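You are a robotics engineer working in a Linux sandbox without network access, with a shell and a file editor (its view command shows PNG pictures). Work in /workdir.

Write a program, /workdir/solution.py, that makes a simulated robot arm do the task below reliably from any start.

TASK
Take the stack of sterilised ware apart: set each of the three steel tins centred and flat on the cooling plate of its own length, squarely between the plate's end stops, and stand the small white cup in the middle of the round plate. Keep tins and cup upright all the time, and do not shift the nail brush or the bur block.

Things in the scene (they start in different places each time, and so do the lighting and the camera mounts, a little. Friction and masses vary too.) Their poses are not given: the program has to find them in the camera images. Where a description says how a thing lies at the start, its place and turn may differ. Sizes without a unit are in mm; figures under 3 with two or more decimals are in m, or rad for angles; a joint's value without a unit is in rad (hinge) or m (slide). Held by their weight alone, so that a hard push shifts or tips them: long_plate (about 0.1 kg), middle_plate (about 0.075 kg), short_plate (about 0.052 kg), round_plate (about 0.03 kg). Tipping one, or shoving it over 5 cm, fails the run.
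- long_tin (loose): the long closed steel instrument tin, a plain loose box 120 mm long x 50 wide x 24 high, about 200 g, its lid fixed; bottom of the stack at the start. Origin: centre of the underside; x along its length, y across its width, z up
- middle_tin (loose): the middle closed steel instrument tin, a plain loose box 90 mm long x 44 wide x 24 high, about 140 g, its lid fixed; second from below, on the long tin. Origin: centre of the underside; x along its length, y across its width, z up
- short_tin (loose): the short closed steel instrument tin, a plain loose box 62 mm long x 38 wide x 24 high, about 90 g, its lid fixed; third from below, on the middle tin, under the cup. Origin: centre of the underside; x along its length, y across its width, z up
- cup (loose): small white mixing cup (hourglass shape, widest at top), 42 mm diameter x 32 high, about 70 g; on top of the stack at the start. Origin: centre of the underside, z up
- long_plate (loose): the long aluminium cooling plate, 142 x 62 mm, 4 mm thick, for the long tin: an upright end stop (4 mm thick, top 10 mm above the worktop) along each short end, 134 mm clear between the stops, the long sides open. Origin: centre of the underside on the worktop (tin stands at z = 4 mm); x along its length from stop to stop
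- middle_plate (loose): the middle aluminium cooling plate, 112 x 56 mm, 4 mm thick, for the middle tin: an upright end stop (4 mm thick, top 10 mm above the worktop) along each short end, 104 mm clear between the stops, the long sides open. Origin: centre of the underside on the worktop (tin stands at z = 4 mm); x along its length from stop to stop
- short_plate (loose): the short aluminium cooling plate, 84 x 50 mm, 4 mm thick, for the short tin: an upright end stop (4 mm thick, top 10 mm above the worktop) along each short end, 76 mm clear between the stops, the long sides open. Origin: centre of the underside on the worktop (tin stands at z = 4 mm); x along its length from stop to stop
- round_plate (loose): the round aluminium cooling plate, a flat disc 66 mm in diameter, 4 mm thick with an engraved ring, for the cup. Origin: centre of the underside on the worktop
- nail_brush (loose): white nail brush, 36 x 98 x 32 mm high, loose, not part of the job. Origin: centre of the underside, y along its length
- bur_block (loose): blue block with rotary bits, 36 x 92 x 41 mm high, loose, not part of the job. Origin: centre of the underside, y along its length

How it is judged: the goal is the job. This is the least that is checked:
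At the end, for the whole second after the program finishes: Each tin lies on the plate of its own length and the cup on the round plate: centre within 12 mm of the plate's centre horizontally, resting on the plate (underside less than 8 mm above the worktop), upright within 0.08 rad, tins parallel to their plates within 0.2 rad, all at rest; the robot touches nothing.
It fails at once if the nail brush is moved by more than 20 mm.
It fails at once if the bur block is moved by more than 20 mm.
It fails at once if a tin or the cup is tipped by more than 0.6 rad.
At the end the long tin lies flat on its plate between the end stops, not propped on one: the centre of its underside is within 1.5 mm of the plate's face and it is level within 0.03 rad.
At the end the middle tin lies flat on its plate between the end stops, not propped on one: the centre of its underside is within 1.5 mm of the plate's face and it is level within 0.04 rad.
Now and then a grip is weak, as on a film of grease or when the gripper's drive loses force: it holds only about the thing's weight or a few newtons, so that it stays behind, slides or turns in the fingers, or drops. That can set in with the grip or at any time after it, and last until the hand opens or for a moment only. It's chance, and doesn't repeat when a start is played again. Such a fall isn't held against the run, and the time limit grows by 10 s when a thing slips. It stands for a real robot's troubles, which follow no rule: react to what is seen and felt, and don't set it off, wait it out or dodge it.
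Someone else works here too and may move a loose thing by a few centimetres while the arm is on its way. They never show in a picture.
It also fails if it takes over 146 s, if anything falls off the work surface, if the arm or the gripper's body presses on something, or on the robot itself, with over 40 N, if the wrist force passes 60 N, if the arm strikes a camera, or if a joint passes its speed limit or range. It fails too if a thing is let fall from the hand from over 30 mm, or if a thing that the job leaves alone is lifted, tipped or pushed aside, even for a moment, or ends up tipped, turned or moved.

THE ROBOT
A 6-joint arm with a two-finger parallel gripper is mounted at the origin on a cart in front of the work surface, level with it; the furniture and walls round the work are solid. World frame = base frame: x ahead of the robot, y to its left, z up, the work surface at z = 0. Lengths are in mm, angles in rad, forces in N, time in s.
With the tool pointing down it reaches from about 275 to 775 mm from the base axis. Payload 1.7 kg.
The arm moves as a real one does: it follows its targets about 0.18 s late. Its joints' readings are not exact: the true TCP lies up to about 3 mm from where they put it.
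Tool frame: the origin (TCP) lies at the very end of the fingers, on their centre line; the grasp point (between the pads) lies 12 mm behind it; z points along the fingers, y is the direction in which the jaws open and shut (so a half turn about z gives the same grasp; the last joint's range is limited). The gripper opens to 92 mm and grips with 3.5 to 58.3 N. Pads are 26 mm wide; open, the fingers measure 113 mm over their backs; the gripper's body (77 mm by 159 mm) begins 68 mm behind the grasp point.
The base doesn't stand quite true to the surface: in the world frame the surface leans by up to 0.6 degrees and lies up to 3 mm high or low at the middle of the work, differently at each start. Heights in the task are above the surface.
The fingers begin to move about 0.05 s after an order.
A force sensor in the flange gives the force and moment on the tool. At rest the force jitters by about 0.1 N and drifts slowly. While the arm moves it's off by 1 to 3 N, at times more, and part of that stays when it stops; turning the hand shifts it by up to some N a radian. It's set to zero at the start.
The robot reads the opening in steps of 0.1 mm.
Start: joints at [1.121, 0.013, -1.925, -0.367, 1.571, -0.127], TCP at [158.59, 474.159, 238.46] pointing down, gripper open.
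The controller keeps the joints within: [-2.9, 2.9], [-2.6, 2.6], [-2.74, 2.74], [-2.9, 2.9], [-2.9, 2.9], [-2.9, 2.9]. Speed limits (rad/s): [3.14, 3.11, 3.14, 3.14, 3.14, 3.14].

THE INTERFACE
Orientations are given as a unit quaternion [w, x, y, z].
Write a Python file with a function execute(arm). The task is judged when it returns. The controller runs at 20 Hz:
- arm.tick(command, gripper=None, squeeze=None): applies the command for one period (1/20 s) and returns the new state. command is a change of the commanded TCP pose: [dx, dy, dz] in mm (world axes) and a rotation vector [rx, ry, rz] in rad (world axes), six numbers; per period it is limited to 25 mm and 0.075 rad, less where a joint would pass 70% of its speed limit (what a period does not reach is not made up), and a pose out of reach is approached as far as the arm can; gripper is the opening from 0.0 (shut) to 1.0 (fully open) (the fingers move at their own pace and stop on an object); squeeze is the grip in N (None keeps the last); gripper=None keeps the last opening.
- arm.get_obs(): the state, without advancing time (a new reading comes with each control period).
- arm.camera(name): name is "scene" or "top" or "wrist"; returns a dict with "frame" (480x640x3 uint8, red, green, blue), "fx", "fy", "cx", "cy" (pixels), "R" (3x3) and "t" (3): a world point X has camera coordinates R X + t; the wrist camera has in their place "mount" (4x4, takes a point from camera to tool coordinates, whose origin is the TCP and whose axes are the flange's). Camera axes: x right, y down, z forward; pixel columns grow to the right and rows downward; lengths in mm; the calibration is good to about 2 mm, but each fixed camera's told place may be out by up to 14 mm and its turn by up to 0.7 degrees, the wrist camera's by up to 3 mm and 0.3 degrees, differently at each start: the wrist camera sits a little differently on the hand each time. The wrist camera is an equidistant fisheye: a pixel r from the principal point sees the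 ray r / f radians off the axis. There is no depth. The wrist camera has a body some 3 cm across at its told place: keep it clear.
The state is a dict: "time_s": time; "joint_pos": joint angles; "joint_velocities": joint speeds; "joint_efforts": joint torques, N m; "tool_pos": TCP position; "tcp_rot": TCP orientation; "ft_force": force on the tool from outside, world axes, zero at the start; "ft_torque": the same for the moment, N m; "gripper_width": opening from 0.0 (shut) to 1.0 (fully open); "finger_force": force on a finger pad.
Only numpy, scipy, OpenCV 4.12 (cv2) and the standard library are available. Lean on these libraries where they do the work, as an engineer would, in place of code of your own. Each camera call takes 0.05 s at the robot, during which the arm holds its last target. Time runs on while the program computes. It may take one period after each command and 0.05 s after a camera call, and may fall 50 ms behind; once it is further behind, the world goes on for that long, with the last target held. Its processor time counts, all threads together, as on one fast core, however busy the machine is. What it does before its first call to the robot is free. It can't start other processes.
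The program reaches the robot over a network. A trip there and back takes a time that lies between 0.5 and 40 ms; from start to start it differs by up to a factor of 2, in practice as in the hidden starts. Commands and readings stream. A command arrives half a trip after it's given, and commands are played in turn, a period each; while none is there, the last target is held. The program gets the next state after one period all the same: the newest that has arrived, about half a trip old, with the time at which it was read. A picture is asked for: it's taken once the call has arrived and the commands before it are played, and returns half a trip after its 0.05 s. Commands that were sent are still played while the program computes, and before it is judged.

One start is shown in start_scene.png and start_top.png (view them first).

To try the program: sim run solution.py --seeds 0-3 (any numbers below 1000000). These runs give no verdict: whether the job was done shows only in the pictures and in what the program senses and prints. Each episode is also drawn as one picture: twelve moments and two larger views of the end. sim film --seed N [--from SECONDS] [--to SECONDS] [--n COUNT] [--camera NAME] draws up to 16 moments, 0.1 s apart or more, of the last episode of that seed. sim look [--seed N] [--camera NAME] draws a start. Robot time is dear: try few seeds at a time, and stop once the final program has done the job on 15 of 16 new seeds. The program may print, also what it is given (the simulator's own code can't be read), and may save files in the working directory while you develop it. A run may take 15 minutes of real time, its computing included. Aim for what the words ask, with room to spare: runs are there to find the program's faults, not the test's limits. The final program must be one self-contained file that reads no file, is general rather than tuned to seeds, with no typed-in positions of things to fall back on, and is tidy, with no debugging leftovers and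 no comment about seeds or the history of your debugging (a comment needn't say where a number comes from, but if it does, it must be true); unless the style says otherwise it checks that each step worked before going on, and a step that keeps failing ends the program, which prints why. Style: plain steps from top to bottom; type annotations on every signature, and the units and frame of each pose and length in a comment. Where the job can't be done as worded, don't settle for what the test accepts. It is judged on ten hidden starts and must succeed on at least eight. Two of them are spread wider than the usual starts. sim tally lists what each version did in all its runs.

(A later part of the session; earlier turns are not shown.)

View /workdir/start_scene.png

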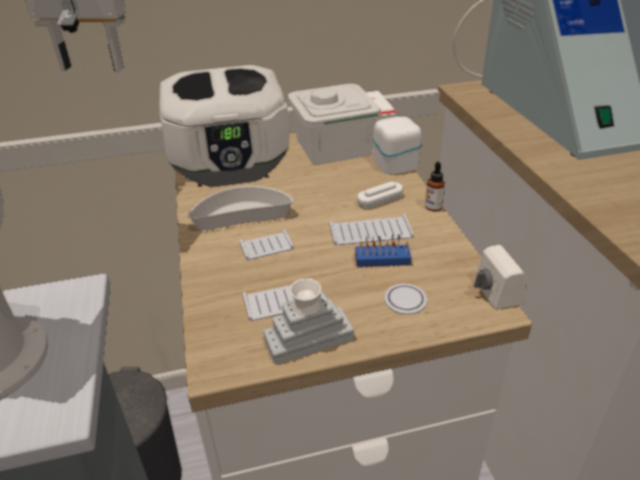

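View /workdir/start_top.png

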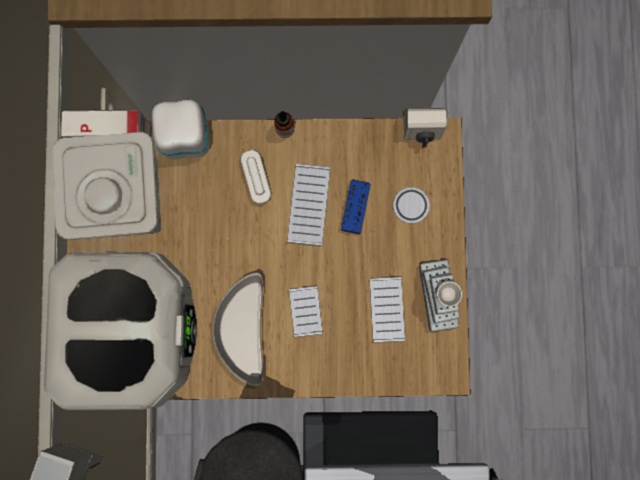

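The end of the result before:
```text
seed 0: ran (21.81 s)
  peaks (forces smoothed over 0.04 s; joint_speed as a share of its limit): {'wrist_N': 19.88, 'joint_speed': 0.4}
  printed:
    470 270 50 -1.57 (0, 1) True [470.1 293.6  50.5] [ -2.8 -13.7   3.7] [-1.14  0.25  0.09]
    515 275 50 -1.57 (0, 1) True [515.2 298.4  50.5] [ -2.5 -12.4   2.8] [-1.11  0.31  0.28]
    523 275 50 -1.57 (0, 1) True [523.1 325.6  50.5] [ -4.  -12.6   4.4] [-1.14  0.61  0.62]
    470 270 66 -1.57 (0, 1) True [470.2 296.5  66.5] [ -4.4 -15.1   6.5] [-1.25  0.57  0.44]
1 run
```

```bash
cd /workdir && cat -n solution.py | sed -n 1,480p
```

```bash
cd /workdir && cat -n solution.py | sed -n 480,960p; cat ed.py
```

```text
     1	"""Take the stack apart: set the cup and the three tins each on its own cooling plate.
     2	
     3	The top camera gives a rough map, the wrist camera every pose that the hand acts on. Each thing is
     4	looked at, gripped, checked in the hand, carried, set down by touch and looked at again.
     5	
     6	Lengths are in mm, angles in rad, forces in N, times in s. A pose is a 4x4 matrix that takes a
     7	thing's own coordinates to the world (base) frame, unless a comment names another frame. A thing's
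     8	origin is the centre of its underside, with x along its length. The hand frame is the tool frame
     9	turned half a turn about x: origin at the TCP, z up, the jaws along y, the wrist camera towards +x.
    10	"""
    11	from __future__ import annotations
    12	
    13	import itertools
    14	from collections.abc import Callable
    15	from dataclasses import dataclass
    16	from functools import cached_property
    17	from typing import Any
    18	
    19	import cv2
    20	import numpy as np
    21	from scipy import ndimage
    22	from scipy.optimize import least_squares
    23	from scipy.spatial.distance import cdist
    24	from scipy.spatial.transform import Rotation
    25	
    26	Array = np.ndarray
    27	
    28	
    29	@dataclass(frozen=True)
    30	class Shape:
    31	    """A box or an upright disc; sizes in mm."""
    32	    name: str
    33	    length: float
    34	    width: float
    35	    height: float
    36	    is_round: bool = False
    37	    ribs: int = 0  # dark lines across a plate's face
    38	
    39	
    40	CUP = Shape("cup", 42, 42, 32, is_round=True)
    41	SHORT_TIN = Shape("short tin", 62, 38, 24)
    42	MIDDLE_TIN = Shape("middle tin", 90, 44, 24)
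    43	LONG_TIN = Shape("long tin", 120, 50, 24)
    44	STACK = (CUP, SHORT_TIN, MIDDLE_TIN, LONG_TIN)  # from the top down
    45	PLATE_OF = {
    46	    CUP: Shape("round plate", 66, 66, 4, is_round=True),
    47	    SHORT_TIN: Shape("short plate", 84, 50, 10, ribs=4),
    48	    MIDDLE_TIN: Shape("middle plate", 112, 56, 10, ribs=6),
    49	    LONG_TIN: Shape("long plate", 142, 62, 10, ribs=8),
    50	}
    51	BRUSH = Shape("nail brush", 98, 36, 32)
    52	BUR_BLOCK = Shape("bur block", 92, 36, 41)
    53	
    54	# Markings, mm in each thing's own frame.
    55	PLATE_FACE = 4.0     # height of a plate's face
    56	RIB_PITCH = 15.0
    57	RIB_INSET = 6.0      # from a rib's ends to the plate's sides
    58	RING_RADIUS = 25.8   # the round plate's dark ring
    59	HOLE_INSET = 8.0     # from a lid's ends to its two rows of three holes
    60	HOLE_PITCH = 0.28    # share of the lid's width
    61	# The cup's circles: radius, height, and which side is brighter (+1 outer, -1 inner, 0 either).
    62	CUP_CIRCLES = ((20.4, 32.0, 0), (18.5, 32.0, 1), (11.9, 17.0, -1))
    63	
    64	# The workplace, mm in the world frame.
    65	MAP_CENTRE = (520.0, 130.0)  # the map is a square that covers the free part of the worktop
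    66	MAP_REACH = 310.0
    67	MAP_STEP = 2.0
    68	OVERVIEW = (480.0, 110.0, 280.0)  # TCP from which the wrist camera sees the whole work area
    69	LOOK_MAX_Y = 225.0      # keeps a stepped-back hand away from the fixtures
    70	LOOK_MIN_X = 300.0      # keeps it within the arm's reach
    71	# Tall fixtures along the left, which extend away in +y: x from, x to, y from, top above the worktop.
    72	FIXTURES = np.array([
    73	    (270, 512, 345, 200), (270, 532, 396, 200),  # the big appliance
    74	    (555, 750, 397, 102), (555, 750, 415, 114),  # the rim and the lid of the grey tub
    75	    (703, 790, 318, 102),                        # the white box
    76	], float)
    77	ABOVE_FIXTURES = 125.0  # TCP height above the worktop at which the hand's body passes over them all
    78	# Points on the undersides of the gripper's rail, its motor and the wrist camera, mm in the hand frame.
    79	HAND_POINTS = np.array([*itertools.product((-24, 0, 24), range(-80, 81, 4), (80,)),
    80	                        *((39 * np.cos(a), 39 * np.sin(a), 80) for a in np.linspace(0, 2 * np.pi, 60)),
    81	                        (96, -5, 146), (96, 25, 146)])
    82	
    83	# Handling.
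    84	PERIOD = 0.05           # s
    85	JAW_SPAN = 92.0         # mm
    86	JAW_MARGIN = 16.0       # mm of opening beyond a thing's width
    87	TIP_HEIGHT = 7.0        # mm from a gripped thing's underside up to the fingertips
    88	CLEARANCE = 17.0        # mm over whatever the hand or its load passes
    89	GRIP_FORCE = 30.0       # N
    90	TOUCH_FORCE = 3.5       # N that count as touch-down
    91	TOUCH_SPEED = 9.0       # mm/s
    92	KNOCK_FORCE = 10.0      # N that stop any other move
    93	SLIP_LIMIT = 3.0        # mm that a thing may shift in the fingers
    94	MAX_SAG = 26.0          # mm that it can slide down and still be held
    95	SEATED_OFFSET = 4.0     # mm from the plate's centre
    96	SEATED_ANGLE = 0.05     # rad of turn against the plate
    97	MAX_LEAN = 0.28         # rad that the hand may lean to keep its body off a fixture
    98	ATTEMPTS = 6
    99	
   100	
   101	class Setback(Exception):
   102	    """A step did not work; the thing is looked for and tried again."""
   103	
   104	
   105	class Failure(Exception):
   106	    """The job cannot go on."""
   107	
   108	
   109	# ---------------------------------------------------------------- geometry
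   110	
   111	def make_pose(position: Any, yaw: float = 0.0, roll: float = 0.0, pitch: float = 0.0) -> Array:
   112	    """A pose at a position (mm), turned by yaw about z, then by roll and pitch about its own x and y (rad)."""
   113	    pose = np.eye(4)
   114	    pose[:3, :3] = Rotation.from_euler("ZXY", [yaw, roll, pitch]).as_matrix()
   115	    pose[:3, 3] = position
   116	    return pose
   117	
   118	
   119	def transform(pose: Array, points: Array) -> Array:
   120	    return points @ pose[:3, :3].T + pose[:3, 3]
   121	
   122	
   123	def yaw_of(pose: Array) -> float:
   124	    return float(np.arctan2(pose[1, 0], pose[0, 0]))
   125	
   126	
   127	def turned_towards(pose: Array, yaw: float) -> Array:
   128	    """The pose, or the same after a half turn, whichever is nearer to the given yaw."""
   129	    return pose if np.cos(yaw_of(pose) - yaw) >= 0 else pose @ make_pose((0, 0, 0), np.pi)
   130	
   131	
   132	def at_height(pose: Array, z: float) -> Array:
   133	    raised = pose.copy()
   134	    raised[2, 3] = z
   135	    return raised
   136	
   137	
   138	def flat_grid(centre: Any, z: float, reach: float, step: float) -> Array:
   139	    """A square of level points round centre (x, y); columns run along x and rows along y."""
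   140	    offsets = step * np.arange(-round(reach / step), round(reach / step) + 1)
   141	    x, y = np.meshgrid(centre[0] + offsets, centre[1] + offsets)
   142	    return np.stack([x, y, np.full_like(x, z)], axis=-1)
   143	
   144	
   145	def poses_along(start: Array, path: Array, goal: Array, shares: Array) -> list[Array]:
   146	    """Poses at shares (0..1) of a line of world points, turning evenly from the start's to the goal's."""
   147	    turn = Rotation.from_matrix(goal[:3, :3] @ start[:3, :3].T).as_rotvec()
   148	    travelled = np.r_[0, np.cumsum(np.linalg.norm(np.diff(path, axis=0), axis=1) + 1e-9)]
   149	    poses = np.tile(np.eye(4), (len(shares), 1, 1))
   150	    poses[:, :3, :3] = Rotation.from_rotvec(np.outer(shares, turn)).as_matrix() @ start[:3, :3]
   151	    poses[:, :3, 3] = np.column_stack([np.interp(shares * travelled[-1], travelled, axis) for axis in path.T])
   152	    return list(poses)
   153	
   154	
   155	def outside_by(shape: Shape, local: Array) -> Array:
   156	    """How far points in a thing's frame lie outside its footprint, mm; negative inside."""
   157	    x, y = local[..., 0], local[..., 1]
   158	    if shape.is_round:
   159	        return np.hypot(x, y) - shape.width / 2
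   160	    return np.maximum(np.abs(x) - shape.length / 2, np.abs(y) - shape.width / 2)
   161	
   162	
   163	# ---------------------------------------------------------------- pictures
   164	
   165	class View:
   166	    """One picture, the pose of its camera, and the parts of it that are known to be covered."""
   167	
   168	    def __init__(self, shot: dict, camera: Array, fisheye: bool) -> None:
   169	        self.camera = camera
   170	        self.fisheye = fisheye
   171	        self.focal = np.array([shot["fx"], shot["fy"]])   # pixels
   172	        self.centre = np.array([shot["cx"], shot["cy"]])  # pixels
   173	        red, green, blue = cv2.split(cv2.GaussianBlur(shot["frame"].astype(np.float32), (0, 0), 0.6) + 4)
   174	        # Logarithms make a contrast the same in light and in shadow.
   175	        self.light = np.log(red + green + blue)
   176	        self.warmth = np.log(red / blue)  # high on wood, low on metal
   177	        self.visible = np.ones_like(self.light)
   178	
   179	    def project(self, points: Array) -> Array:
   180	        """World points to pixels."""
   181	        local = transform(np.linalg.inv(self.camera), points)
   182	        if self.fisheye:
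   183	            radius = np.hypot(local[..., :1], local[..., 1:2]) + 1e-9
   184	            scale = np.arctan2(radius, local[..., 2:]) / radius
   185	        else:
   186	            scale = 1 / local[..., 2:]
   187	        return self.centre + self.focal * scale * local[..., :2]
   188	
   189	    def sample(self, image: Array, points: Array) -> Array:
   190	        """The image's values at a 2-D array of world points; zero beyond the picture."""
   191	        return cv2.remap(image, self.project(points).astype(np.float32), None, cv2.INTER_LINEAR)
   192	
   193	    def slide_to(self, points: Array, z: Any) -> Array:
   194	        """World points moved along their lines of sight to the height z."""
   195	        eye = self.camera[:3, 3]
   196	        return eye + (points - eye) * ((z - eye[2]) / (points[..., 2] - eye[2]))[..., None]
   197	
   198	    def hide(self, pose: Array, corners: Any) -> None:
   199	        """Mark the picture as covered by a convex body, given by its corners in the pose's frame."""
   200	        corners = np.array(list(corners), float)
   201	        midpoints = ((corners[:, None] + corners) / 2).reshape(-1, 3)  # straight edges curve in a fisheye
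   202	        outline = cv2.convexHull(self.project(transform(pose, midpoints)).round().astype(np.int32))
   203	        cv2.fillConvexPoly(self.visible, outline, 0.0)
   204	
   205	    def hide_item(self, item: Shape, pose: Array) -> None:
   206	        """Mark the picture as covered by an item at a world pose."""
   207	        x, y = item.length / 2 + 1, item.width / 2 + 1
   208	        if item.is_round:
   209	            footprint = [(x * np.cos(a), y * np.sin(a)) for a in np.linspace(0, 2 * np.pi, 16)]
   210	        else:
   211	            footprint = list(itertools.product((-x, x), (-y, y)))
   212	        self.hide(pose, [(*point, z) for point in footprint for z in (0, item.height)])
   213	
   214	    @cached_property
   215	    def wood(self) -> float:
   216	        """The warmth of the worktop in this picture."""
   217	        grid = flat_grid(MAP_CENTRE, 0, 240, 8)
   218	        return float(np.percentile(self.sample(self.warmth, grid)[self.sample(self.visible, grid) > 0.99], 75))
   219	
   220	    def plan(self, grid: Array, step: float) -> tuple[Array, Array]:
   221	        """Greyness (+1 metal, -1 wood) and dark markings (0..1) on a flat grid; 0 where covered."""
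   222	        seen = self.sample(self.visible, grid) > 0.99
   223	        warmth, light = self.sample(self.warmth, grid), self.sample(self.light, grid)
   224	        grey = np.clip((self.wood - warmth - 0.3) / 0.15, -1, 1)
   225	        size = 2 * round(3 / step) + 1
   226	        marks = cv2.morphologyEx(light, cv2.MORPH_BLACKHAT, np.ones((size, size), np.uint8))
   227	        return (grey * seen).astype(np.float32), np.clip(marks / 0.5, 0, 1) * seen
   228	
   229	
   230	def off_marking(plate: Shape, local: Array) -> Array:
   231	    """Distance, mm, from points in a plate's frame to the middle of its nearest rib or its ring."""
   232	    if plate.is_round:
   233	        return np.abs(np.hypot(local[..., 0], local[..., 1]) - RING_RADIUS)
   234	    return np.abs(local[..., :1] - rib_positions(plate)).min(axis=-1)
   235	
   236	
   237	def rib_positions(plate: Shape) -> Array:
   238	    """The x of each rib, mm in the plate's frame."""
   239	    return RIB_PITCH * (np.arange(plate.ribs) - (plate.ribs - 1) / 2)
   240	
   241	
   242	def match_shape(shape: Shape, grey: Array, marks: Array, grid: Array, step: float) -> tuple[Array, float]:
   243	    """The pose on a flat grid at which a shape's outline and markings fit best, and its score."""
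   244	    reach = np.hypot(shape.length, shape.width) / 2 + 6
   245	    patch = flat_grid((0, 0), 0, reach, step)
   246	    border = len(patch) // 2
   247	    features = np.pad(np.dstack([grey, marks]), ((border, border), (border, border), (0, 0)))
   248	    best_score, best_pose = -np.inf, np.eye(4)
   249	    for yaw in [0.0] if shape.is_round else np.arange(-np.pi / 2, np.pi / 2, 0.07):
   250	        local = transform(make_pose((0, 0, 0), -yaw), patch)
   251	        outside = outside_by(shape, local)
   252	        outline = np.where(outside < -5, 0.1, -np.sign(outside) * (outside < 5))
   253	        marking = np.zeros_like(outline)
   254	        if shape in PLATE_OF.values():
   255	            face = outside < (-2 if shape.is_round else -RIB_INSET)
   256	            marking = np.exp(-(off_marking(shape, local) / 1.8) ** 2) * face
   257	            marking = (marking - marking[face].mean()) * face
   258	            marking /= marking.clip(0).sum()
   259	        template = np.dstack([outline / np.abs(outline).sum(), marking]).astype(np.float32)
   260	        _, score, _, (column, row) = cv2.minMaxLoc(cv2.matchTemplate(features, template, cv2.TM_CCORR))
   261	        if score > best_score:
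   262	            best_score, best_pose = score, make_pose(grid[row, column], yaw)
   263	    return best_pose, best_score
   264	
   265	
   266	# ---------------------------------------------------------------- plates
   267	
   268	def plate_probes(plate: Shape, eye: Array) -> list[tuple[Array, Array]]:
   269	    """Points and normals, in the plate's frame, on its ends, its sides and its markings.
   270	
   271	    The outline is the upper or the lower edge, as seen from the eye (plate's frame).
   272	    """
   273	    if plate.is_round:
   274	        angles = np.linspace(0, 2 * np.pi, 48, endpoint=False)
   275	        radial = np.column_stack([np.cos(angles), np.sin(angles), np.zeros_like(angles)])
   276	        is_end = np.abs(radial[:, 0]) > 0.75
   277	        groups = [(radial[part] * plate.width / 2, radial[part]) for part in (is_end, ~is_end)]
   278	        marking = (radial * RING_RADIUS, radial)
   279	    else:
   280	        x, y = plate.length / 2, plate.width / 2
   281	        ends = np.array([(s * x, v, 0) for s in (-1, 1) for v in np.linspace(5 - y, y - 5, 9)])
   282	        sides = np.array([(u, s * y, 0) for s in (-1, 1) for u in np.arange(7 - x, x - 6, 3.5)])
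   283	        ribs = np.array([(u, v, 0) for u in rib_positions(plate) for v in np.linspace(10 - y, y - 10, 4)])
   284	        groups = [(ends, np.sign(ends) * (1, 0, 0)), (sides, np.sign(sides) * (0, 1, 0))]
   285	        marking = (ribs, np.tile((1.0, 0, 0), (len(ribs), 1)))
   286	    for (points, normals), top in zip(groups, (plate.height, PLATE_FACE)):
   287	        points[:, 2] = np.where(np.sum((eye - points) * normals, axis=1) > 0, 0, top)
   288	    marking[0][:, 2] = PLATE_FACE
   289	    return [*groups, marking]
   290	
   291	
   292	def track_plate(view: View, plate: Shape, guess: Array) -> Array | None:
   293	    """A plate's pose from its visible outline and markings, if it lies within about 5 mm of the guess."""
   294	    pose = guess
   295	    for reach in (6.0, 3.0, 2.0):
   296	        along = np.arange(-reach, reach + 0.01, 0.25)
   297	        groups = plate_probes(plate, transform(np.linalg.inv(pose), view.camera[:3, 3]))
   298	        rows, supported = [], True
   299	        for (points, normals), is_marking in zip(groups, (False, False, True)):
   300	            lines = transform(pose, points[:, None] + along[:, None] * normals[:, None])
   301	            shift = (normals @ pose[:3, :3].T)[:, None]
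   302	            if is_marking:
   303	                before, middle, after = (view.sample(view.light, lines + k * shift) for k in (-2.5, 0, 2.5))
   304	                contrast = np.minimum(before, after) - middle
   305	            else:
   306	                contrast = view.sample(view.warmth, lines + 1.2 * shift) - view.sample(view.warmth, lines - 1.2 * shift)
   307	            visible = view.sample(view.visible, lines) > 0.5
   308	            seen = visible[:, np.abs(along) <= (2.0 if is_marking else 0.5)].all(axis=1)
   309	            contrast *= visible
   310	            peak = contrast.max(axis=1, keepdims=True)
   311	            weights = np.clip(contrast - 0.7 * peak, 1e-9, None)
   312	            offsets = weights @ along / weights.sum(axis=1)
   313	            found = seen & (peak[:, 0] > 0.22)
   314	            if not is_marking:
   315	                close = np.sum(found & (np.abs(offsets) < 1.2))
   316	                supported &= close >= max(3, 0.6 * seen.sum())
   317	            measured = transform(pose, points + offsets[:, None] * normals)
   318	            noise = np.full((len(points), 1), 0.15 if is_marking else 0.6)  # mm
   319	            rows.append(np.hstack([points, normals, measured, noise])[found])
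   320	        points, normals, measured, noise = np.split(np.vstack(rows), (3, 6, 9), axis=1)
   321	
   322	        def misfit(values: Array) -> Array:
   323	            trial = make_pose(values[:3], values[3])
   324	            local = transform(np.linalg.inv(trial), view.slide_to(measured, values[2] + points[:, 2]))
   325	            errors = np.sum((local - points) * normals, axis=1) / noise[:, 0]
   326	            return np.r_[errors, (values - (*guess[:3, 3], yaw_of(guess))) / (20, 20, 2, 0.5)]
   327	
   328	        fitted = least_squares(misfit, [*pose[:3, 3], yaw_of(pose)], loss="soft_l1", x_scale=(1, 1, 1, 0.02)).x
   329	        pose = make_pose(fitted[:3], fitted[3])
   330	    return pose if supported else None
   331	
   332	
   333	def find_plate(view: View, plate: Shape, guess: Array, reach: float = 65.0) -> Array | None:
   334	    """A plate's pose, sought up to reach mm round the guess."""
   335	    step = 1.5
   336	    grid = flat_grid(guess[:2, 3], guess[2, 3] + PLATE_FACE, reach + plate.length / 2, step)
   337	    rough, _ = match_shape(plate, *view.plan(grid, step), grid, step)
   338	    return track_plate(view, plate, at_height(rough, guess[2, 3]))
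   339	
   340	
   341	# ---------------------------------------------------------------- tins and cup
   342	
   343	def lid_holes(tin: Shape) -> Array:
   344	    """The six holes of a lid in the tin's frame: the +x row, then the -x row."""
   345	    return np.array([(end * (tin.length / 2 - HOLE_INSET), k * HOLE_PITCH * tin.width, tin.height)
   346	                     for end in (1, -1) for k in (-1, 0, 1)])
   347	
   348	
   349	def dark_spots(view: View, centre: Array, z: float, reach: float) -> Array:
   350	    """Hole-sized dark spots within reach mm of centre (x, y), as world points at the height z."""
   351	    step = 0.5
   352	    grid = flat_grid(centre, z, reach, step)
   353	    light = view.sample(view.light, grid)
   354	    ring = cv2.circle(np.zeros((15, 15), np.uint8), (7, 7), 7, 1)
   355	    depth = cv2.erode(light, ring) - light - 0.45
   356	    labels, count = ndimage.label(depth > 0)
   357	    cells = np.array(ndimage.center_of_mass(depth, labels, range(1, count + 1))).reshape(-1, 2)
   358	    return grid[0, 0] + step * np.column_stack([cells[:, 1], cells[:, 0], np.zeros(count)])
   359	
   360	
   361	def track_tin(view: View, tin: Shape, guess: Array, height_doubt: float) -> Array | None:
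   362	    """The pose of a tin close to the guess, from at least three of its holes.
   363	
   364	    height_doubt is the uncertainty of the guess's height in mm. An error in height shows as a shift
   365	    along the tin, so a hole is sought farther along (12 mm) than across (5 mm).
   366	    """
   367	    z = guess[2, 3] + tin.height
   368	    spots = dark_spots(view, guess[:2, 3], z, tin.length / 2 + 20)
   369	    if len(spots) < 3:
   370	        return None
   371	    expected = view.slide_to(transform(guess, lid_holes(tin)), z)
   372	    gaps = cdist(*((points @ guess[:3, :2]) / (12, 5) for points in (expected, spots)))
   373	    matched = gaps.min(axis=1) < 1
   374	    if matched.sum() < 3:
   375	        return None
   376	
   377	    def misfit(values: Array) -> Array:
   378	        holes = transform(guess @ make_pose(values[:3], values[3]), lid_holes(tin))
   379	        errors = (view.slide_to(holes, z) - spots[gaps.argmin(axis=1)])[matched, :2]
   380	        return np.r_[errors.ravel() / 0.4, values[2] / height_doubt, values[3] / 0.05]
   381	
   382	    result = least_squares(misfit, np.zeros(4), loss="soft_l1", x_scale=(1, 1, 1, 0.02))
   383	    return guess @ make_pose(result.x[:3], result.x[3]) if result.cost < 6 * matched.sum() else None
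   384	
   385	
   386	def find_tin(view: View, tin: Shape, guess: Array, surface: float, reach: float) -> Array | None:
   387	    """The pose of a tin with a bare lid within reach mm of the guess, at any turn and level."""
   388	    z, eye_z = guess[2, 3] + tin.height, view.camera[2, 3]
   389	    spots = dark_spots(view, guess[:2, 3], z, reach + tin.length / 2) @ (1, 1j, 0)  # x + iy
   390	    model = lid_holes(tin) @ (1, 1j, 0)
   391	    # Any two spots may be a pair of opposite holes; that fixes the turn, the scale and so the height.
   392	    first, second, hole = np.indices((len(spots), len(spots), 3)).reshape(3, -1)
   393	    factors = (spots[first] - spots[second]) / (model[hole] - model[hole + 3])
   394	    centres = spots[first] - factors * model[hole]
   395	    lid_z = eye_z - (eye_z - z) / (np.abs(factors) + 1e-9)
   396	    possible = np.flatnonzero(np.abs(lid_z - surface - 2 * tin.height) < tin.height + 14)
   397	    if not len(possible):
   398	        return None
   399	    predicted = centres[possible, None] + factors[possible, None] * model
   400	    errors = np.abs(predicted[..., None] - spots).min(axis=2).clip(max=2.5)  # mm
   401	    closest = np.sum(errors ** 2, axis=1).argmin()
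   402	    if np.sum(errors[closest] < 2.5) < 5:  # the edge of a shadow may swallow a hole
   403	        return None
   404	    best = possible[closest]
   405	    lid = view.slide_to(np.array([centres[best].real, centres[best].imag, z]), lid_z[best])
   406	    return track_tin(view, tin, make_pose(lid - (0, 0, tin.height), np.angle(factors[best])), 10)
   407	
   408	
   409	def match_cup(view: View, guess: Array, reach: float) -> tuple[Array, float]:
   410	    """The best place for the cup's circles within reach mm of the guess, at its height; score up to 1."""
   411	    step = 0.5
   412	    patch = flat_grid((0, 0), 0, CUP.width / 2 + 2, step)
   413	    radius = np.hypot(patch[..., 0], patch[..., 1])
   414	    angle = np.arctan2(patch[..., 1], patch[..., 0])
   415	    border = len(patch) // 2
   416	    centres = flat_grid(guess[:2, 3], guess[2, 3] + CUP.height, reach, step)
   417	    grid = flat_grid(guess[:2, 3], guess[2, 3] + CUP.height, (len(centres) // 2 + border) * step, step)
   418	    grey, _ = view.plan(grid, step)
   419	    disc = (radius < CUP.width / 2 - 2).astype(np.float32)
   420	    wood = cv2.matchTemplate((-grey).clip(0), disc / disc.sum(), cv2.TM_CCORR)
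   421	    fits = []
   422	    for circle_radius, height, polarity in CUP_CIRCLES:
   423	        # Each circle is sought in its own plane, so that its parallax counts.
   424	        points = grid - (0, 0, CUP.height - height)
   425	        light = cv2.GaussianBlur(view.sample(view.light, points), (0, 0), 0.8)
   426	        slope_y, slope_x = np.gradient(light)
   427	        direction = (slope_x + 1j * slope_y) / np.sqrt(slope_x ** 2 + slope_y ** 2 + 0.006 ** 2)
   428	        band = np.exp(-((radius - circle_radius) / step) ** 2)
   429	        wanted = polarity * np.exp(1j * angle) if polarity else np.exp(2j * angle)
   430	        seen = direction if polarity else direction ** 2
   431	        wanted *= band / band.sum()
   432	        fits.append(cv2.matchTemplate(np.dstack([seen.real, seen.imag]).astype(np.float32),
   433	                                      np.dstack([wanted.real, wanted.imag]).astype(np.float32), cv2.TM_CCORR))
   434	    # The worst circle counts most, or the round plate's ring would pass for the cup.
   435	    scores = 0.4 * np.mean(fits, axis=0) + 0.6 * np.min(fits, axis=0) - wood
   436	    _, score, _, (column, row) = cv2.minMaxLoc(scores)
   437	    return make_pose((*centres[row, column, :2], guess[2, 3])), score
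   438	
   439	
   440	def find_cup(view: View, guess: Array, heights: Any, reach: float, least_score: float = 0.6) -> Array | None:
   441	    """The pose of the upright cup within reach mm of the guess, its underside at one of the world heights."""
   442	    pose, score = max((match_cup(view, at_height(guess, z), reach) for z in heights), key=lambda found: found[1])
   443	    return pose if score > least_score else None
   444	
   445	
   446	def triangulate(item: Shape, pose: Array, view: View, second_pose: Array, second_view: View) -> Array | None:
   447	    """The item's pose from two sightings of its top; None if they cannot be of the same place."""
   448	    tops = [seen[:3, 3] + (0, 0, item.height) for seen in (pose, second_pose)]
   449	    rises = np.arange(-9, 9.1, 0.25)  # mm, from the first sighting's height
   450	    first, second = view.slide_to(tops[0], tops[0][2] + rises), second_view.slide_to(tops[1], tops[0][2] + rises)
   451	    gaps = np.linalg.norm(first - second, axis=1)
   452	    best = np.argmin((gaps / 0.6) ** 2 + (rises / 2.5) ** 2)
   453	    if gaps[best] > 3:
   454	        return None
   455	    return make_pose((first[best] + second[best]) / 2 - (0, 0, item.height), yaw_of(second_pose))
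   456	
   457	
   458	# ---------------------------------------------------------------- the robot
   459	
   460	class Robot:
   461	    """Smooth, guarded moves of the hand frame, the jaws and the cameras."""
   462	
   463	    FLIP = np.diag([1.0, -1.0, -1.0, 1.0])  # between the tool frame and the hand frame
   464	
   465	    def __init__(self, arm: Any) -> None:
   466	        self.arm = arm
   467	        self.state = arm.get_obs()
   468	        self.target = self.pose()              # the commanded pose of the hand
   469	        self.camera_shift = 0.0                # mm along the hand's y, added to the camera's told place
   470	        self.grip_width: float | None = None   # mm, while a thing is held
   471	
   472	    def pose(self) -> Array:
   473	        """The measured pose of the hand frame in the world."""
   474	        w, x, y, z = self.state["tcp_rot"]
   475	        tool = make_pose(self.state["tool_pos"])
   476	        tool[:3, :3] = Rotation.from_quat([x, y, z, w]).as_matrix()
   477	        return tool @ self.FLIP
   478	
   479	    def width(self) -> float:
   480	        """The jaws' opening, mm."""
```

```text
   480	        """The jaws' opening, mm."""
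   481	        return self.state["gripper_width"] * JAW_SPAN
   482	
   483	    def force(self) -> Array:
   484	        """The force on the tool, N, world axes."""
   485	        return np.array(self.state["ft_force"])
   486	
   487	    def grip_is_weak(self) -> bool:
   488	        return self.state["finger_force"] < GRIP_FORCE / 2
   489	
   490	    def step(self, target: Array) -> None:
   491	        """Command the hand to a nearby pose for one period."""
   492	        turn = Rotation.from_matrix(target[:3, :3] @ self.target[:3, :3].T).as_rotvec()
   493	        self.state = self.arm.tick(np.r_[target[:3, 3] - self.target[:3, 3], turn])
   494	        self.target = target
   495	        if self.grip_width is not None and self.width() < self.grip_width - 6:
   496	            self.grip_width = None
   497	            self.step(at_height(target, max(target[2, 3], self.pose()[2, 3])))
   498	            raise Setback("it slipped out of the fingers")
   499	
   500	    def back_off(self) -> None:
   501	        """Bring the command, which runs ahead of the hand, back to just above the hand."""
   502	        way = self.pose()[:3, 3] + (0, 0, 2) - self.target[:3, 3]
   503	        count = int(np.linalg.norm(way) / 15) + 1
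   504	        for _ in range(count):
   505	            self.step(make_pose(way / count) @ self.target)
   506	
   507	    def settle(self) -> None:
   508	        """Wait until the hand has come to rest."""
   509	        for count in range(20):
   510	            before = self.pose()
   511	            self.step(self.target)
   512	            change = self.pose() - before
   513	            if count >= 2 and np.abs(change[:3, 3]).max() < 0.2 and np.abs(change[:3, :3]).max() < 0.001:
   514	                return
   515	
   516	    def follow(self, path: Array, goal: Array, speed: float, can_put_down: Callable[[], bool] | None = None) -> None:
   517	        """Move along a line of world points to the goal pose, at up to speed mm/s.
   518	
   519	        The move is broken off at a knock, and when the grip is weak at a place where can_put_down holds.
   520	        """
   521	        calm = self.force()
   522	        turn = Rotation.from_matrix(goal[:3, :3] @ self.target[:3, :3].T).magnitude()
   523	        length = np.linalg.norm(np.diff(path, axis=0), axis=1).sum()
   524	        duration = max(1.57 * length / speed, np.sqrt(length / 100), 1.3 * turn, 0.2)
   525	        shares = (1 - np.cos(np.linspace(0, np.pi, int(duration / PERIOD) + 2)[1:])) / 2
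   526	        for pose in poses_along(self.target, path, goal, shares):
   527	            self.step(pose)
   528	            if np.linalg.norm(self.force() - calm) > KNOCK_FORCE:
   529	                self.back_off()
   530	                raise Setback("the hand met something")
   531	            if can_put_down is not None and self.grip_is_weak() and can_put_down():
   532	                raise Setback("the grip has weakened")
   533	            calm += 0.1 * (self.force() - calm)
   534	        self.settle()
   535	        if np.linalg.norm(self.pose()[:3, 3] - goal[:3, 3]) > 5:
   536	            self.target = self.pose()
   537	            raise Setback("the hand did not get there")
   538	
   539	    def move(self, goal: Array, speed: float = 350.0, can_put_down: Callable[[], bool] | None = None) -> None:
   540	        self.follow(np.array([self.target[:3, 3], goal[:3, 3]]), goal, speed, can_put_down)
   541	
   542	    def rise(self, z: float) -> None:
   543	        """Go straight up, if need be, until the TCP is at the world height z (mm)."""
   544	        if z > self.target[2, 3] + 1:
   545	            self.move(at_height(self.target, z), 200)
   546	
   547	    def lower_until_touch(self, due: float, speed: float) -> bool:
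   548	        """Go straight down at up to speed mm/s, ever slower towards the world height due; True on touch."""
   549	        calm = self.force()[2]
   550	        for count in itertools.count(1):
   551	            push = self.force()[2] - calm
   552	            if push > TOUCH_FORCE:
   553	                self.step(at_height(self.target, self.pose()[2, 3]))
   554	                return True
   555	            if self.target[2, 3] < due - 9:
   556	                return False
   557	            calm += 0.1 * push
   558	            pace = np.clip(1.1 * (self.target[2, 3] - due), TOUCH_SPEED, speed) * min(1, count / 4)  # mm/s
   559	            self.step(make_pose((0, 0, -pace * PERIOD)) @ self.target)
   560	
   561	    def order_jaws(self, opening: float) -> None:
   562	        """Start the jaws towards an opening in mm."""
   563	        self.grip_width = None
   564	        self.state = self.arm.tick(np.zeros(6), gripper=opening / JAW_SPAN, squeeze=GRIP_FORCE)
   565	
   566	    def set_jaws(self, opening: float) -> None:
   567	        """Move the jaws towards an opening in mm and wait until they stop."""
   568	        self.order_jaws(opening)
   569	        for count in range(30):
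   570	            before = self.width()
   571	            self.step(self.target)
   572	            if count >= 4 and abs(self.width() - before) < 0.15:
   573	                return
   574	
   575	    def top_view(self) -> View:
   576	        shot = self.arm.camera("top")
   577	        to_camera = make_pose(shot["t"])
   578	        to_camera[:3, :3] = shot["R"]
   579	        return View(shot, np.linalg.inv(to_camera), fisheye=False)
   580	
   581	    def wrist_view(self) -> View:
   582	        shot = self.arm.camera("wrist")
   583	        self.state = self.arm.get_obs()
   584	        hand = self.pose()
   585	        view = View(shot, hand @ make_pose((0, self.camera_shift, 0)) @ self.FLIP @ shot["mount"], fisheye=True)
   586	        inner = self.width() / 2 - 1
   587	        for side in (-1, 1):  # the fingers, as wedges in the hand frame
   588	            view.hide(hand, [(x * depth, side * y, z) for z, depth, thickness in ((-2, 15, 13), (64, 19, 24))
   589	                             for x in (-1, 1) for y in (inner, inner + thickness)])
   590	        view.visible[395:] = 0  # the gripper's body fills the lowest rows
   591	        return view
   592	
   593	    def align_camera(self) -> None:
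   594	        """Correct the wrist camera's sideways error by the dark seam between the shut pads."""
   595	        view = self.wrist_view()
   596	        across, up = np.meshgrid(np.arange(-9, 9.01, 0.2), np.arange(12.0, 30.0))  # mm, hand frame
   597	        seam = transform(self.pose(), np.dstack([np.full_like(up, 11), across, up]))
   598	        light = view.sample(view.light, seam).mean(axis=0)
   599	        darkness = np.clip((light.max() + light.min()) / 2 - light, 0, None)
   600	        self.camera_shift -= float(np.average(across[0], weights=darkness + 1e-9))
   601	
   602	
   603	# ---------------------------------------------------------------- the scene
   604	
   605	@dataclass
   606	class Scene:
   607	    """What is known of the worktop."""
   608	    poses: dict[Shape, Array]  # the last known pose of each loose thing
   609	    surface: float             # world height of the worktop, mm
   610	    grid: Array                # world points of the map's cells
   611	    clutter: Array             # per cell: 1 on fixed clutter and beyond the worktop
   612	
   613	    def clear_height(self, item: Shape) -> float:
   614	        """World height, mm, that safely passes over every loose thing but the item."""
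   615	        return CLEARANCE + max(pose[2, 3] + shape.height for shape, pose in self.poses.items() if shape != item)
   616	
   617	    def risk(self, item: Shape) -> Array:
   618	        """Per cell: how bad it would be for the item to come down with its centre there."""
   619	        risk = 4.0 * self.clutter
   620	        for shape, pose in self.poses.items():
   621	            if shape != item:
   622	                weight = 0.3 if shape in PLATE_OF.values() else 1.0 if shape in STACK else 2.0
   623	                inside = outside_by(shape, transform(np.linalg.inv(pose), self.grid)) < 2
   624	                risk = np.maximum(risk, weight * inside)
   625	        footprint = (int((item.width + 20) / MAP_STEP), int((item.length + 20) / MAP_STEP))  # cells
   626	        return ndimage.uniform_filter(ndimage.maximum_filter(risk, footprint), 8)
   627	
   628	    def crowding(self, item: Shape, hand: Array, rest: Array) -> float:
   629	        """How far, mm, fingers open round the item at its pose rest come too close to its neighbours."""
   630	        tips = transform(hand, np.array([(x, side * ((item.width + JAW_MARGIN) / 2 + out), 0)
   631	                                         for x in (-13, 0, 13) for side in (-1, 1) for out in (0, 11)]))
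   632	        worst = 0.0
   633	        for shape, pose in self.poses.items():
   634	            is_support = np.linalg.norm(pose[:2, 3] - rest[:2, 3]) < 25 and pose[2, 3] < rest[2, 3]
   635	            if shape != item and not is_support:
   636	                local = (tips - pose[:3, 3]) @ pose[:3, :3]
   637	                worst = max(worst, np.minimum(4 - outside_by(shape, local), 3 * (shape.height + 2 - local[:, 2])).max())
   638	        return float(worst)
   639	
   640	    def fouling(self, hand: Array) -> float:
   641	        """The summed depth, mm, of the hand's points inside fixtures at this pose; 0 if it is clear."""
   642	        x, y, z = transform(hand, HAND_POINTS).T[..., None]
   643	        x_from, x_to, y_from, top = FIXTURES.T
   644	        return float(np.min([x - x_from, x_to - x, y - y_from, self.surface + top - z], axis=0).clip(0).sum())
   645	
   646	    def read(self, cells: Array, points: Array) -> Array:
   647	        """A per-cell map's values at world points."""
   648	        index = (points[..., 1::-1] - self.grid[0, 0, 1::-1]) / MAP_STEP
   649	        return ndimage.map_coordinates(cells, np.moveaxis(index, -1, 0), order=1, mode="nearest")
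   650	
   651	
   652	def map_from_above(view: View) -> Scene:
   653	    """Rough poses of all loose things, with the top camera's calibration error still in them."""
   654	    grid = flat_grid(MAP_CENTRE, PLATE_FACE, MAP_REACH, MAP_STEP)
   655	    grey, marks = view.plan(grid, MAP_STEP)
   656	    blue = view.sample(view.warmth, grid) < view.wood - 1.0
   657	    clutter = grey > 0
   658	    poses = {}
   659	
   660	    def claim(shape: Shape, image: Array, margin: float) -> None:
   661	        """Find the shape, then take it out of the maps."""
   662	        pose, score = match_shape(shape, image.astype(np.float32), marks, grid, MAP_STEP)
   663	        if score < 0.35 and shape not in (BRUSH, BUR_BLOCK):
   664	            raise Failure(f"the top camera does not show the {shape.name}")
   665	        poses[shape] = at_height(pose, 0)
   666	        taken = outside_by(shape, transform(np.linalg.inv(pose), grid)) < margin
   667	        grey[taken], marks[taken], clutter[taken] = -1, 0, False
   668	
   669	    claim(BUR_BLOCK, np.where(blue, 1, -1), 6)
   670	    for item in reversed(STACK):
   671	        claim(PLATE_OF[item], grey, 4)
   672	    claim(LONG_TIN, grey, 14)
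   673	    for level, item in enumerate(reversed(STACK)):
   674	        poses[item] = at_height(poses[LONG_TIN], level * LONG_TIN.height)
   675	    claim(BRUSH, grey, 6)
   676	    return Scene(poses, 0.0, grid, ndimage.binary_opening(clutter, iterations=2).astype(float))
   677	
   678	
   679	def survey(robot: Robot) -> Scene:
   680	    """Map the worktop with the top camera and tie the map to the hand by the plates."""
   681	    scene = map_from_above(robot.top_view())
   682	    robot.order_jaws(0)
   683	    robot.move(make_pose(OVERVIEW))
   684	    robot.align_camera()
   685	    view = robot.wrist_view()
   686	    seen = {plate: find_plate(view, plate, scene.poses[plate], reach=45) for plate in PLATE_OF.values()}
   687	    seen = {plate: pose for plate, pose in seen.items() if pose is not None}
   688	    if not seen:
   689	        raise Failure("the wrist camera does not show the plates")
   690	    shift = np.median([pose[:3, 3] - scene.poses[plate][:3, 3] for plate, pose in seen.items()], axis=0)
   691	    poses = {shape: make_pose(shift) @ pose for shape, pose in scene.poses.items()} | seen
   692	    grid = scene.grid + shift
   693	    for x_from, x_to, y_from, _ in FIXTURES:
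   694	        scene.clutter[(grid[..., 0] > x_from) & (grid[..., 0] < x_to) & (grid[..., 1] > y_from)] = 1
   695	    return Scene(poses, float(shift[2]), grid, scene.clutter)
   696	
   697	
   698	def plan_route(scene: Scene, risk: Array, start: Array, goal: Array) -> Array:
   699	    """A curve between two world points that is short, smooth and passes over little risk."""
   700	    bends = flat_grid((0, 0), 0, 160, 40).reshape(-1, 3)
   701	    t = np.linspace(0, 1, 40)[:, None]
   702	    curves = (start + t * (goal - start) + 3 * t * (1 - t) ** 2 * bends[:, None, None]
   703	              + 3 * t ** 2 * (1 - t) * bends[None, :, None]).reshape(-1, len(t), 3)
   704	    steps = np.diff(curves, axis=1)
   705	    lengths = np.linalg.norm(steps, axis=2)
   706	    bending = np.linalg.norm(np.diff(steps / (lengths[..., None] + 1e-9), axis=1), axis=2)  # rad per step
   707	    cost = np.sum(lengths * (1 + 2 * scene.read(risk, curves[:, 1:])), axis=1) + 400 * np.sum(bending ** 2, axis=1)
   708	    return curves[cost.argmin()]
   709	
   710	
   711	def plan_hand(scene: Scene, item: Shape, rest: Array, held_options: list[Array]) -> Array:
   712	    """The hand's pose for holding an item that rests at the given pose.
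   713	
   714	    held_options are places (hand frame) that the item may have between the fingers, the best first.
   715	    The hand stays upright unless only a lean keeps its body off a fixture; the item then rests on one edge.
   716	    """
   717	    if item.is_round:
   718	        yaws = [(yaw, abs(yaw)) for yaw in np.linspace(-1.6, 1.6, 17)]
   719	    else:
   720	        # Near the fixtures, the camera's side of the hand is turned away from them.
   721	        yaws = [(yaw_of(turned_towards(rest, -0.7 * np.clip(rest[1, 3] / LOOK_MAX_Y, 0, 1))), 0.0)]
   722	    options = []
   723	    for (yaw, yaw_cost), held in itertools.product(yaws, held_options):
   724	        for lean in sorted(np.linspace(-MAX_LEAN, MAX_LEAN, 29), key=abs):
   725	            roll, pitch = (0.0, lean) if item.is_round else (lean, 0.0)
   726	            on_edge = rest[:3, 3] + (0, 0, item.width / 2 * abs(np.sin(lean)))
   727	            hand = make_pose(on_edge, yaw, roll, pitch) @ make_pose(-held)
   728	            fouling = scene.fouling(hand)
   729	            cost = 20 * fouling + 20 * abs(lean) + yaw_cost + 0.2 * np.linalg.norm(held - held_options[0])
   730	            options.append((cost + 2 * scene.crowding(item, hand, rest), hand))
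   731	            if fouling == 0:
   732	                break
   733	    return min(options, key=lambda option: option[0])[1]
   734	
   735	
   736	def plan_grip(scene: Scene, item: Shape) -> Array:
   737	    """The hand's pose for picking the item up: at its middle, or else where there is room for the fingers."""
   738	    shares = (0.0,) if item.is_round else (0.0, -0.15, 0.15, -0.3, 0.3)
   739	    places = [np.array([share * item.length, 0, -tip]) for tip in (TIP_HEIGHT, TIP_HEIGHT + 6) for share in shares]
   740	    return plan_hand(scene, item, scene.poses[item], places)
   741	
   742	
   743	def plan_seat(scene: Scene, item: Shape, held: Array) -> Array:
   744	    """The hand's pose at which the held item (hand frame) comes to rest on its plate."""
   745	    return plan_hand(scene, item, scene.poses[PLATE_OF[item]] @ make_pose((0, 0, PLATE_FACE)), [held[:3, 3]])
   746	
   747	
   748	# ---------------------------------------------------------------- steps
   749	
   750	def travel(robot: Robot, scene: Scene, goal: Array, path: Array | None = None, speed: float = 350.0,
   751	           can_put_down: Callable[[], bool] | None = None) -> None:
   752	    """Move the hand to a pose, straight or along a line of world points; over the fixtures if they are in the way."""
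   753	    path = np.array([robot.target[:3, 3], goal[:3, 3]]) if path is None else path.copy()
   754	    if not any(scene.fouling(pose) for pose in poses_along(robot.target, path, goal, np.linspace(0, 1, 25))):
   755	        robot.follow(path, goal, speed, can_put_down)
   756	        return
   757	    z = max(scene.surface + ABOVE_FIXTURES, path[:, 2].max())
   758	    path[:, 2] = z
   759	    robot.rise(z)
   760	    robot.follow(path, at_height(goal, z), speed, can_put_down)
   761	    robot.move(goal, 80)
   762	
   763	
   764	def look_at(robot: Robot, scene: Scene, item: Shape, place: Array, height: float, aside: float = 0.0) -> View:
   765	    """Bring the wrist camera over a place (x, y), the TCP at least at the world height given."""
   766	    clear = scene.clear_height(item) + TIP_HEIGHT
   767	    goal = make_pose((max(place[0] - 70, LOOK_MIN_X), min(place[1] - 10 + aside, LOOK_MAX_Y), max(height, clear)))
   768	    travel(robot, scene, goal)
   769	    return robot.wrist_view()
   770	
   771	
   772	def locate_item(robot: Robot, scene: Scene, item: Shape) -> View:
   773	    """Find the item from above, first where it was last known and then more widely."""
   774	    last = scene.poses[item]
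   775	    top = last[2, 3] + item.height
   776	    robot.rise(max(scene.clear_height(item), top + CLEARANCE))
   777	    robot.order_jaws(JAW_SPAN)
   778	    heights = [scene.surface + level for level in (2, 26, 48, 72)]  # on the worktop, a plate or tins
   779	    for lift, aside, reach in ((75, 0, 60), (110, -40, 100), (150, 50, 150)):
   780	        view = look_at(robot, scene, item, last[:2, 3], top + lift, aside)
   781	        if item.is_round:
   782	            pose = find_cup(view, last, heights, reach)
   783	        else:
   784	            pose = find_tin(view, item, last, scene.surface, reach)
   785	        if pose is not None:
   786	            scene.poses[item] = pose
   787	            return view
   788	    raise Failure(f"the {item.name} is not to be seen standing upright")
   789	
   790	
   791	def is_seated(view: View, scene: Scene, item: Shape) -> bool:
   792	    """Whether the item, just located in this view, stands centred and square on its plate."""
   793	    plate, pose = PLATE_OF[item], scene.poses[item]
   794	    if np.linalg.norm(pose[:3, 3] - scene.poses[plate][:3, 3]) > 60 or pose[2, 3] > scene.surface + 18:
   795	        return False
   796	    view.hide_item(item, pose)
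   797	    guesses = (scene.poses[plate], make_pose((*pose[:2, 3], scene.poses[plate][2, 3]), yaw_of(pose)))
   798	    seat = next((seat for guess in guesses if (seat := track_plate(view, plate, guess)) is not None), None)
   799	    if seat is None:
   800	        return False
   801	    scene.poses[plate] = seat
   802	    relative = turned_towards(np.linalg.inv(seat) @ pose, 0)
   803	    offset = np.linalg.norm(relative[:2, 3])
   804	    angle = 0.0 if item.is_round else abs(yaw_of(relative))
   805	    print(f"{item.name}: {offset:.1f} mm and {angle:.3f} rad from its seat")
   806	    return offset < SEATED_OFFSET and angle < SEATED_ANGLE
   807	
   808	
   809	def see_in_hand(robot: Robot, view: View, item: Shape, expected: Array) -> Array:
   810	    """The held item's pose in the hand frame; the expected one if a shadow hides its markings."""
   811	    guess = robot.pose() @ expected
   812	    if item.is_round:
   813	        pose = find_cup(view, guess, guess[2, 3] - np.array([0, 7, 14, 21]), 2.5, 0.3)
   814	    else:
   815	        pose = track_tin(view, item, guess, 2)
   816	    return expected if pose is None else make_pose(transform(np.linalg.inv(robot.pose()), pose[:3, 3]))
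   817	
   818	
   819	def has_slipped(before: Array, after: Array) -> bool:
   820	    """Whether two poses of a held item (hand frame) differ by more than the camera's doubt."""
   821	    return bool(np.linalg.norm(after[:3, 3] - before[:3, 3]) > SLIP_LIMIT)
   822	
   823	
   824	def grip(robot: Robot, scene: Scene, item: Shape, first_view: View) -> Array:
   825	    """Close the fingers on the item located in first_view; returns its pose in the hand frame."""
   826	    located = scene.poses[item]
   827	    hover = max(located[2, 3] + item.height + CLEARANCE, scene.clear_height(item))
   828	    robot.order_jaws(item.width + JAW_MARGIN)
   829	    travel(robot, scene, at_height(plan_grip(scene, item), hover))
   830	    view = robot.wrist_view()
   831	    seen = find_cup(view, located, [located[2, 3]], 12, 0.35) if item.is_round else track_tin(view, item, located, 4)
   832	    pose = None if seen is None else triangulate(item, located, first_view, seen, view)
   833	    if pose is None:
   834	        raise Setback("it is not where it was seen")
   835	    scene.poses[item] = pose
   836	
   837	    robot.move(plan_grip(scene, item), 55)
   838	    robot.set_jaws(0)
   839	    if abs(robot.width() - item.width) > 5:
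   840	        raise Setback(f"the fingers closed to {robot.width():.1f} mm")
   841	    robot.grip_width = robot.width()
   842	
   843	    # The jaws have centred the item and turned it square to them.
   844	    along, _, up = transform(np.linalg.inv(robot.pose()), pose[:3, 3])
   845	    return see_in_hand(robot, robot.wrist_view(), item, make_pose((along, 0, up)))
   846	
   847	
   848	def lift(robot: Robot, scene: Scene, item: Shape, held: Array) -> Array:
   849	    """Raise the item to its carrying height and check that it came along; returns its pose in the hand frame."""
   850	    z = max(scene.clear_height(item), scene.poses[item][2, 3] + CLEARANCE) - held[2, 3]
   851	    robot.move(make_pose((*robot.target[:2, 3], z), yaw_of(robot.target)), 150, can_put_down=lambda: True)
   852	    now = see_in_hand(robot, robot.wrist_view(), item, held)
   853	    if has_slipped(held, now):
   854	        raise Setback("it slid in the fingers")
   855	    if robot.grip_is_weak():
   856	        raise Setback("the grip has weakened")
   857	    return now
   858	
   859	
   860	def carry(robot: Robot, scene: Scene, item: Shape, held: Array) -> Array:
   861	    """Bring the item over its plate, as that lies now; returns the item's pose in the hand frame."""
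   862	    plate, z, risk = PLATE_OF[item], robot.target[2, 3], scene.risk(item)
   863	    for aside in (0, -40, 40, None):
   864	        seat = plan_seat(scene, item, held)
   865	        goal = at_height(seat, z) if item.is_round else make_pose((*seat[:2, 3], z), yaw_of(seat))
   866	        route = plan_route(scene, risk, robot.target[:3, 3], goal[:3, 3])
   867	        travel(robot, scene, goal, route, 240, lambda: scene.read(risk, robot.target[None, :3, 3])[0] < 0.05)
   868	        view = robot.wrist_view()
   869	        now = see_in_hand(robot, view, item, held)
   870	        if has_slipped(held, now):
   871	            print(f"{item.name}: it has slid in the fingers")
   872	            held = now
   873	        view.hide_item(item, robot.pose() @ held)
   874	        pose = track_plate(view, plate, scene.poses[plate])
   875	        if pose is not None:
   876	            scene.poses[plate] = pose
   877	            return held
   878	        if aside is not None:
   879	            print(f"{plate.name}: it is not where it was seen")
   880	            view = look_at(robot, scene, item, scene.poses[plate][:2, 3] - (20, 0), z, aside)
   881	            view.hide_item(item, robot.pose() @ held)
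   882	            pose = find_plate(view, plate, scene.poses[plate])
   883	            scene.poses[plate] = scene.poses[plate] if pose is None else pose
   884	    raise Failure(f"the {plate.name} is not to be found")
   885	
   886	
   887	def set_down(robot: Robot, item: Shape, rest: Array) -> None:
   888	    """Lower the held item by touch to where the hand has the pose rest, and let go."""
   889	    robot.move(at_height(rest, max(robot.target[2, 3], rest[2, 3])))
   890	    speed, felt_at = 50.0, np.inf
   891	    # A touch that comes early is believed only when it is felt twice at the same height.
   892	    while robot.lower_until_touch(rest[2, 3], speed) and rest[2, 3] + 4 < robot.pose()[2, 3] < felt_at - 2:
   893	        speed, felt_at = TOUCH_SPEED, robot.pose()[2, 3]
   894	        robot.back_off()
   895	        robot.settle()
   896	    robot.settle()
   897	    if robot.pose()[2, 3] > rest[2, 3] + MAX_SAG:
   898	        robot.back_off()
   899	        raise Failure(f"something is in the way of setting the {item.name} down")
   900	    robot.set_jaws(item.width + JAW_MARGIN)
   901	
   902	
   903	def transfer(robot: Robot, scene: Scene, item: Shape, view: View) -> None:
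   904	    """Move the item located in the view to its plate, keeping track of it if that goes wrong."""
   905	    try:
   906	        held = grip(robot, scene, item, view)
   907	    except Setback:
   908	        robot.set_jaws(item.width + JAW_MARGIN)
   909	        raise
   910	    gripped_at = robot.target
   911	    try:
   912	        held = lift(robot, scene, item, held)
   913	    except Setback:
   914	        if robot.grip_width is not None:
   915	            set_down(robot, item, gripped_at)
   916	        raise
   917	    try:
   918	        held = carry(robot, scene, item, held)
   919	        set_down(robot, item, plan_seat(scene, item, held))
   920	    except Setback:
   921	        if robot.grip_width is not None:
   922	            set_down(robot, item, at_height(robot.target, scene.surface - held[2, 3]))
   923	        raise
   924	    finally:
   925	        last = robot.pose() @ held
   926	        scene.poses[item] = make_pose((*last[:2, 3], scene.surface + PLATE_FACE), yaw_of(last))
   927	
   928	
   929	def put_on_plate(robot: Robot, scene: Scene, item: Shape) -> None:
   930	    """Handle the item until it is seen to be seated on its plate."""
   931	    reason = ""
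   932	    for attempt in range(ATTEMPTS + 1):
   933	        try:
   934	            view = locate_item(robot, scene, item)
   935	            if is_seated(view, scene, item):
   936	                return
   937	            if attempt < ATTEMPTS:
   938	                reason = "it does not sit squarely"
   939	                transfer(robot, scene, item, view)
   940	        except Setback as setback:
   941	            reason = str(setback)
   942	            print(f"{item.name}: {reason}")
   943	    raise Failure(f"the {item.name} could not be set on its plate: {reason}")
   944	
   945	
   946	def execute(arm: Any) -> None:
   947	    cv2.setNumThreads(1)
   948	    robot = Robot(arm)
   949	    try:
   950	        scene = survey(robot)
   951	        for item in STACK:
   952	            put_on_plate(robot, scene, item)
   953	        # Someone may have moved a thing since it was set down.
   954	        for item in reversed(STACK[:-1]):
   955	            put_on_plate(robot, scene, item)
   956	        print("All four things are on their plates.")
   957	    except (Failure, Setback) as failure:
   958	        print(f"Stopped: {failure}.")
s=open('solution.py').read()
def R(a,b):
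    global s
    assert s.count(a)==1,a
    s=s.replace(a,b)
def W():open('solution.py','w').write(s)
```

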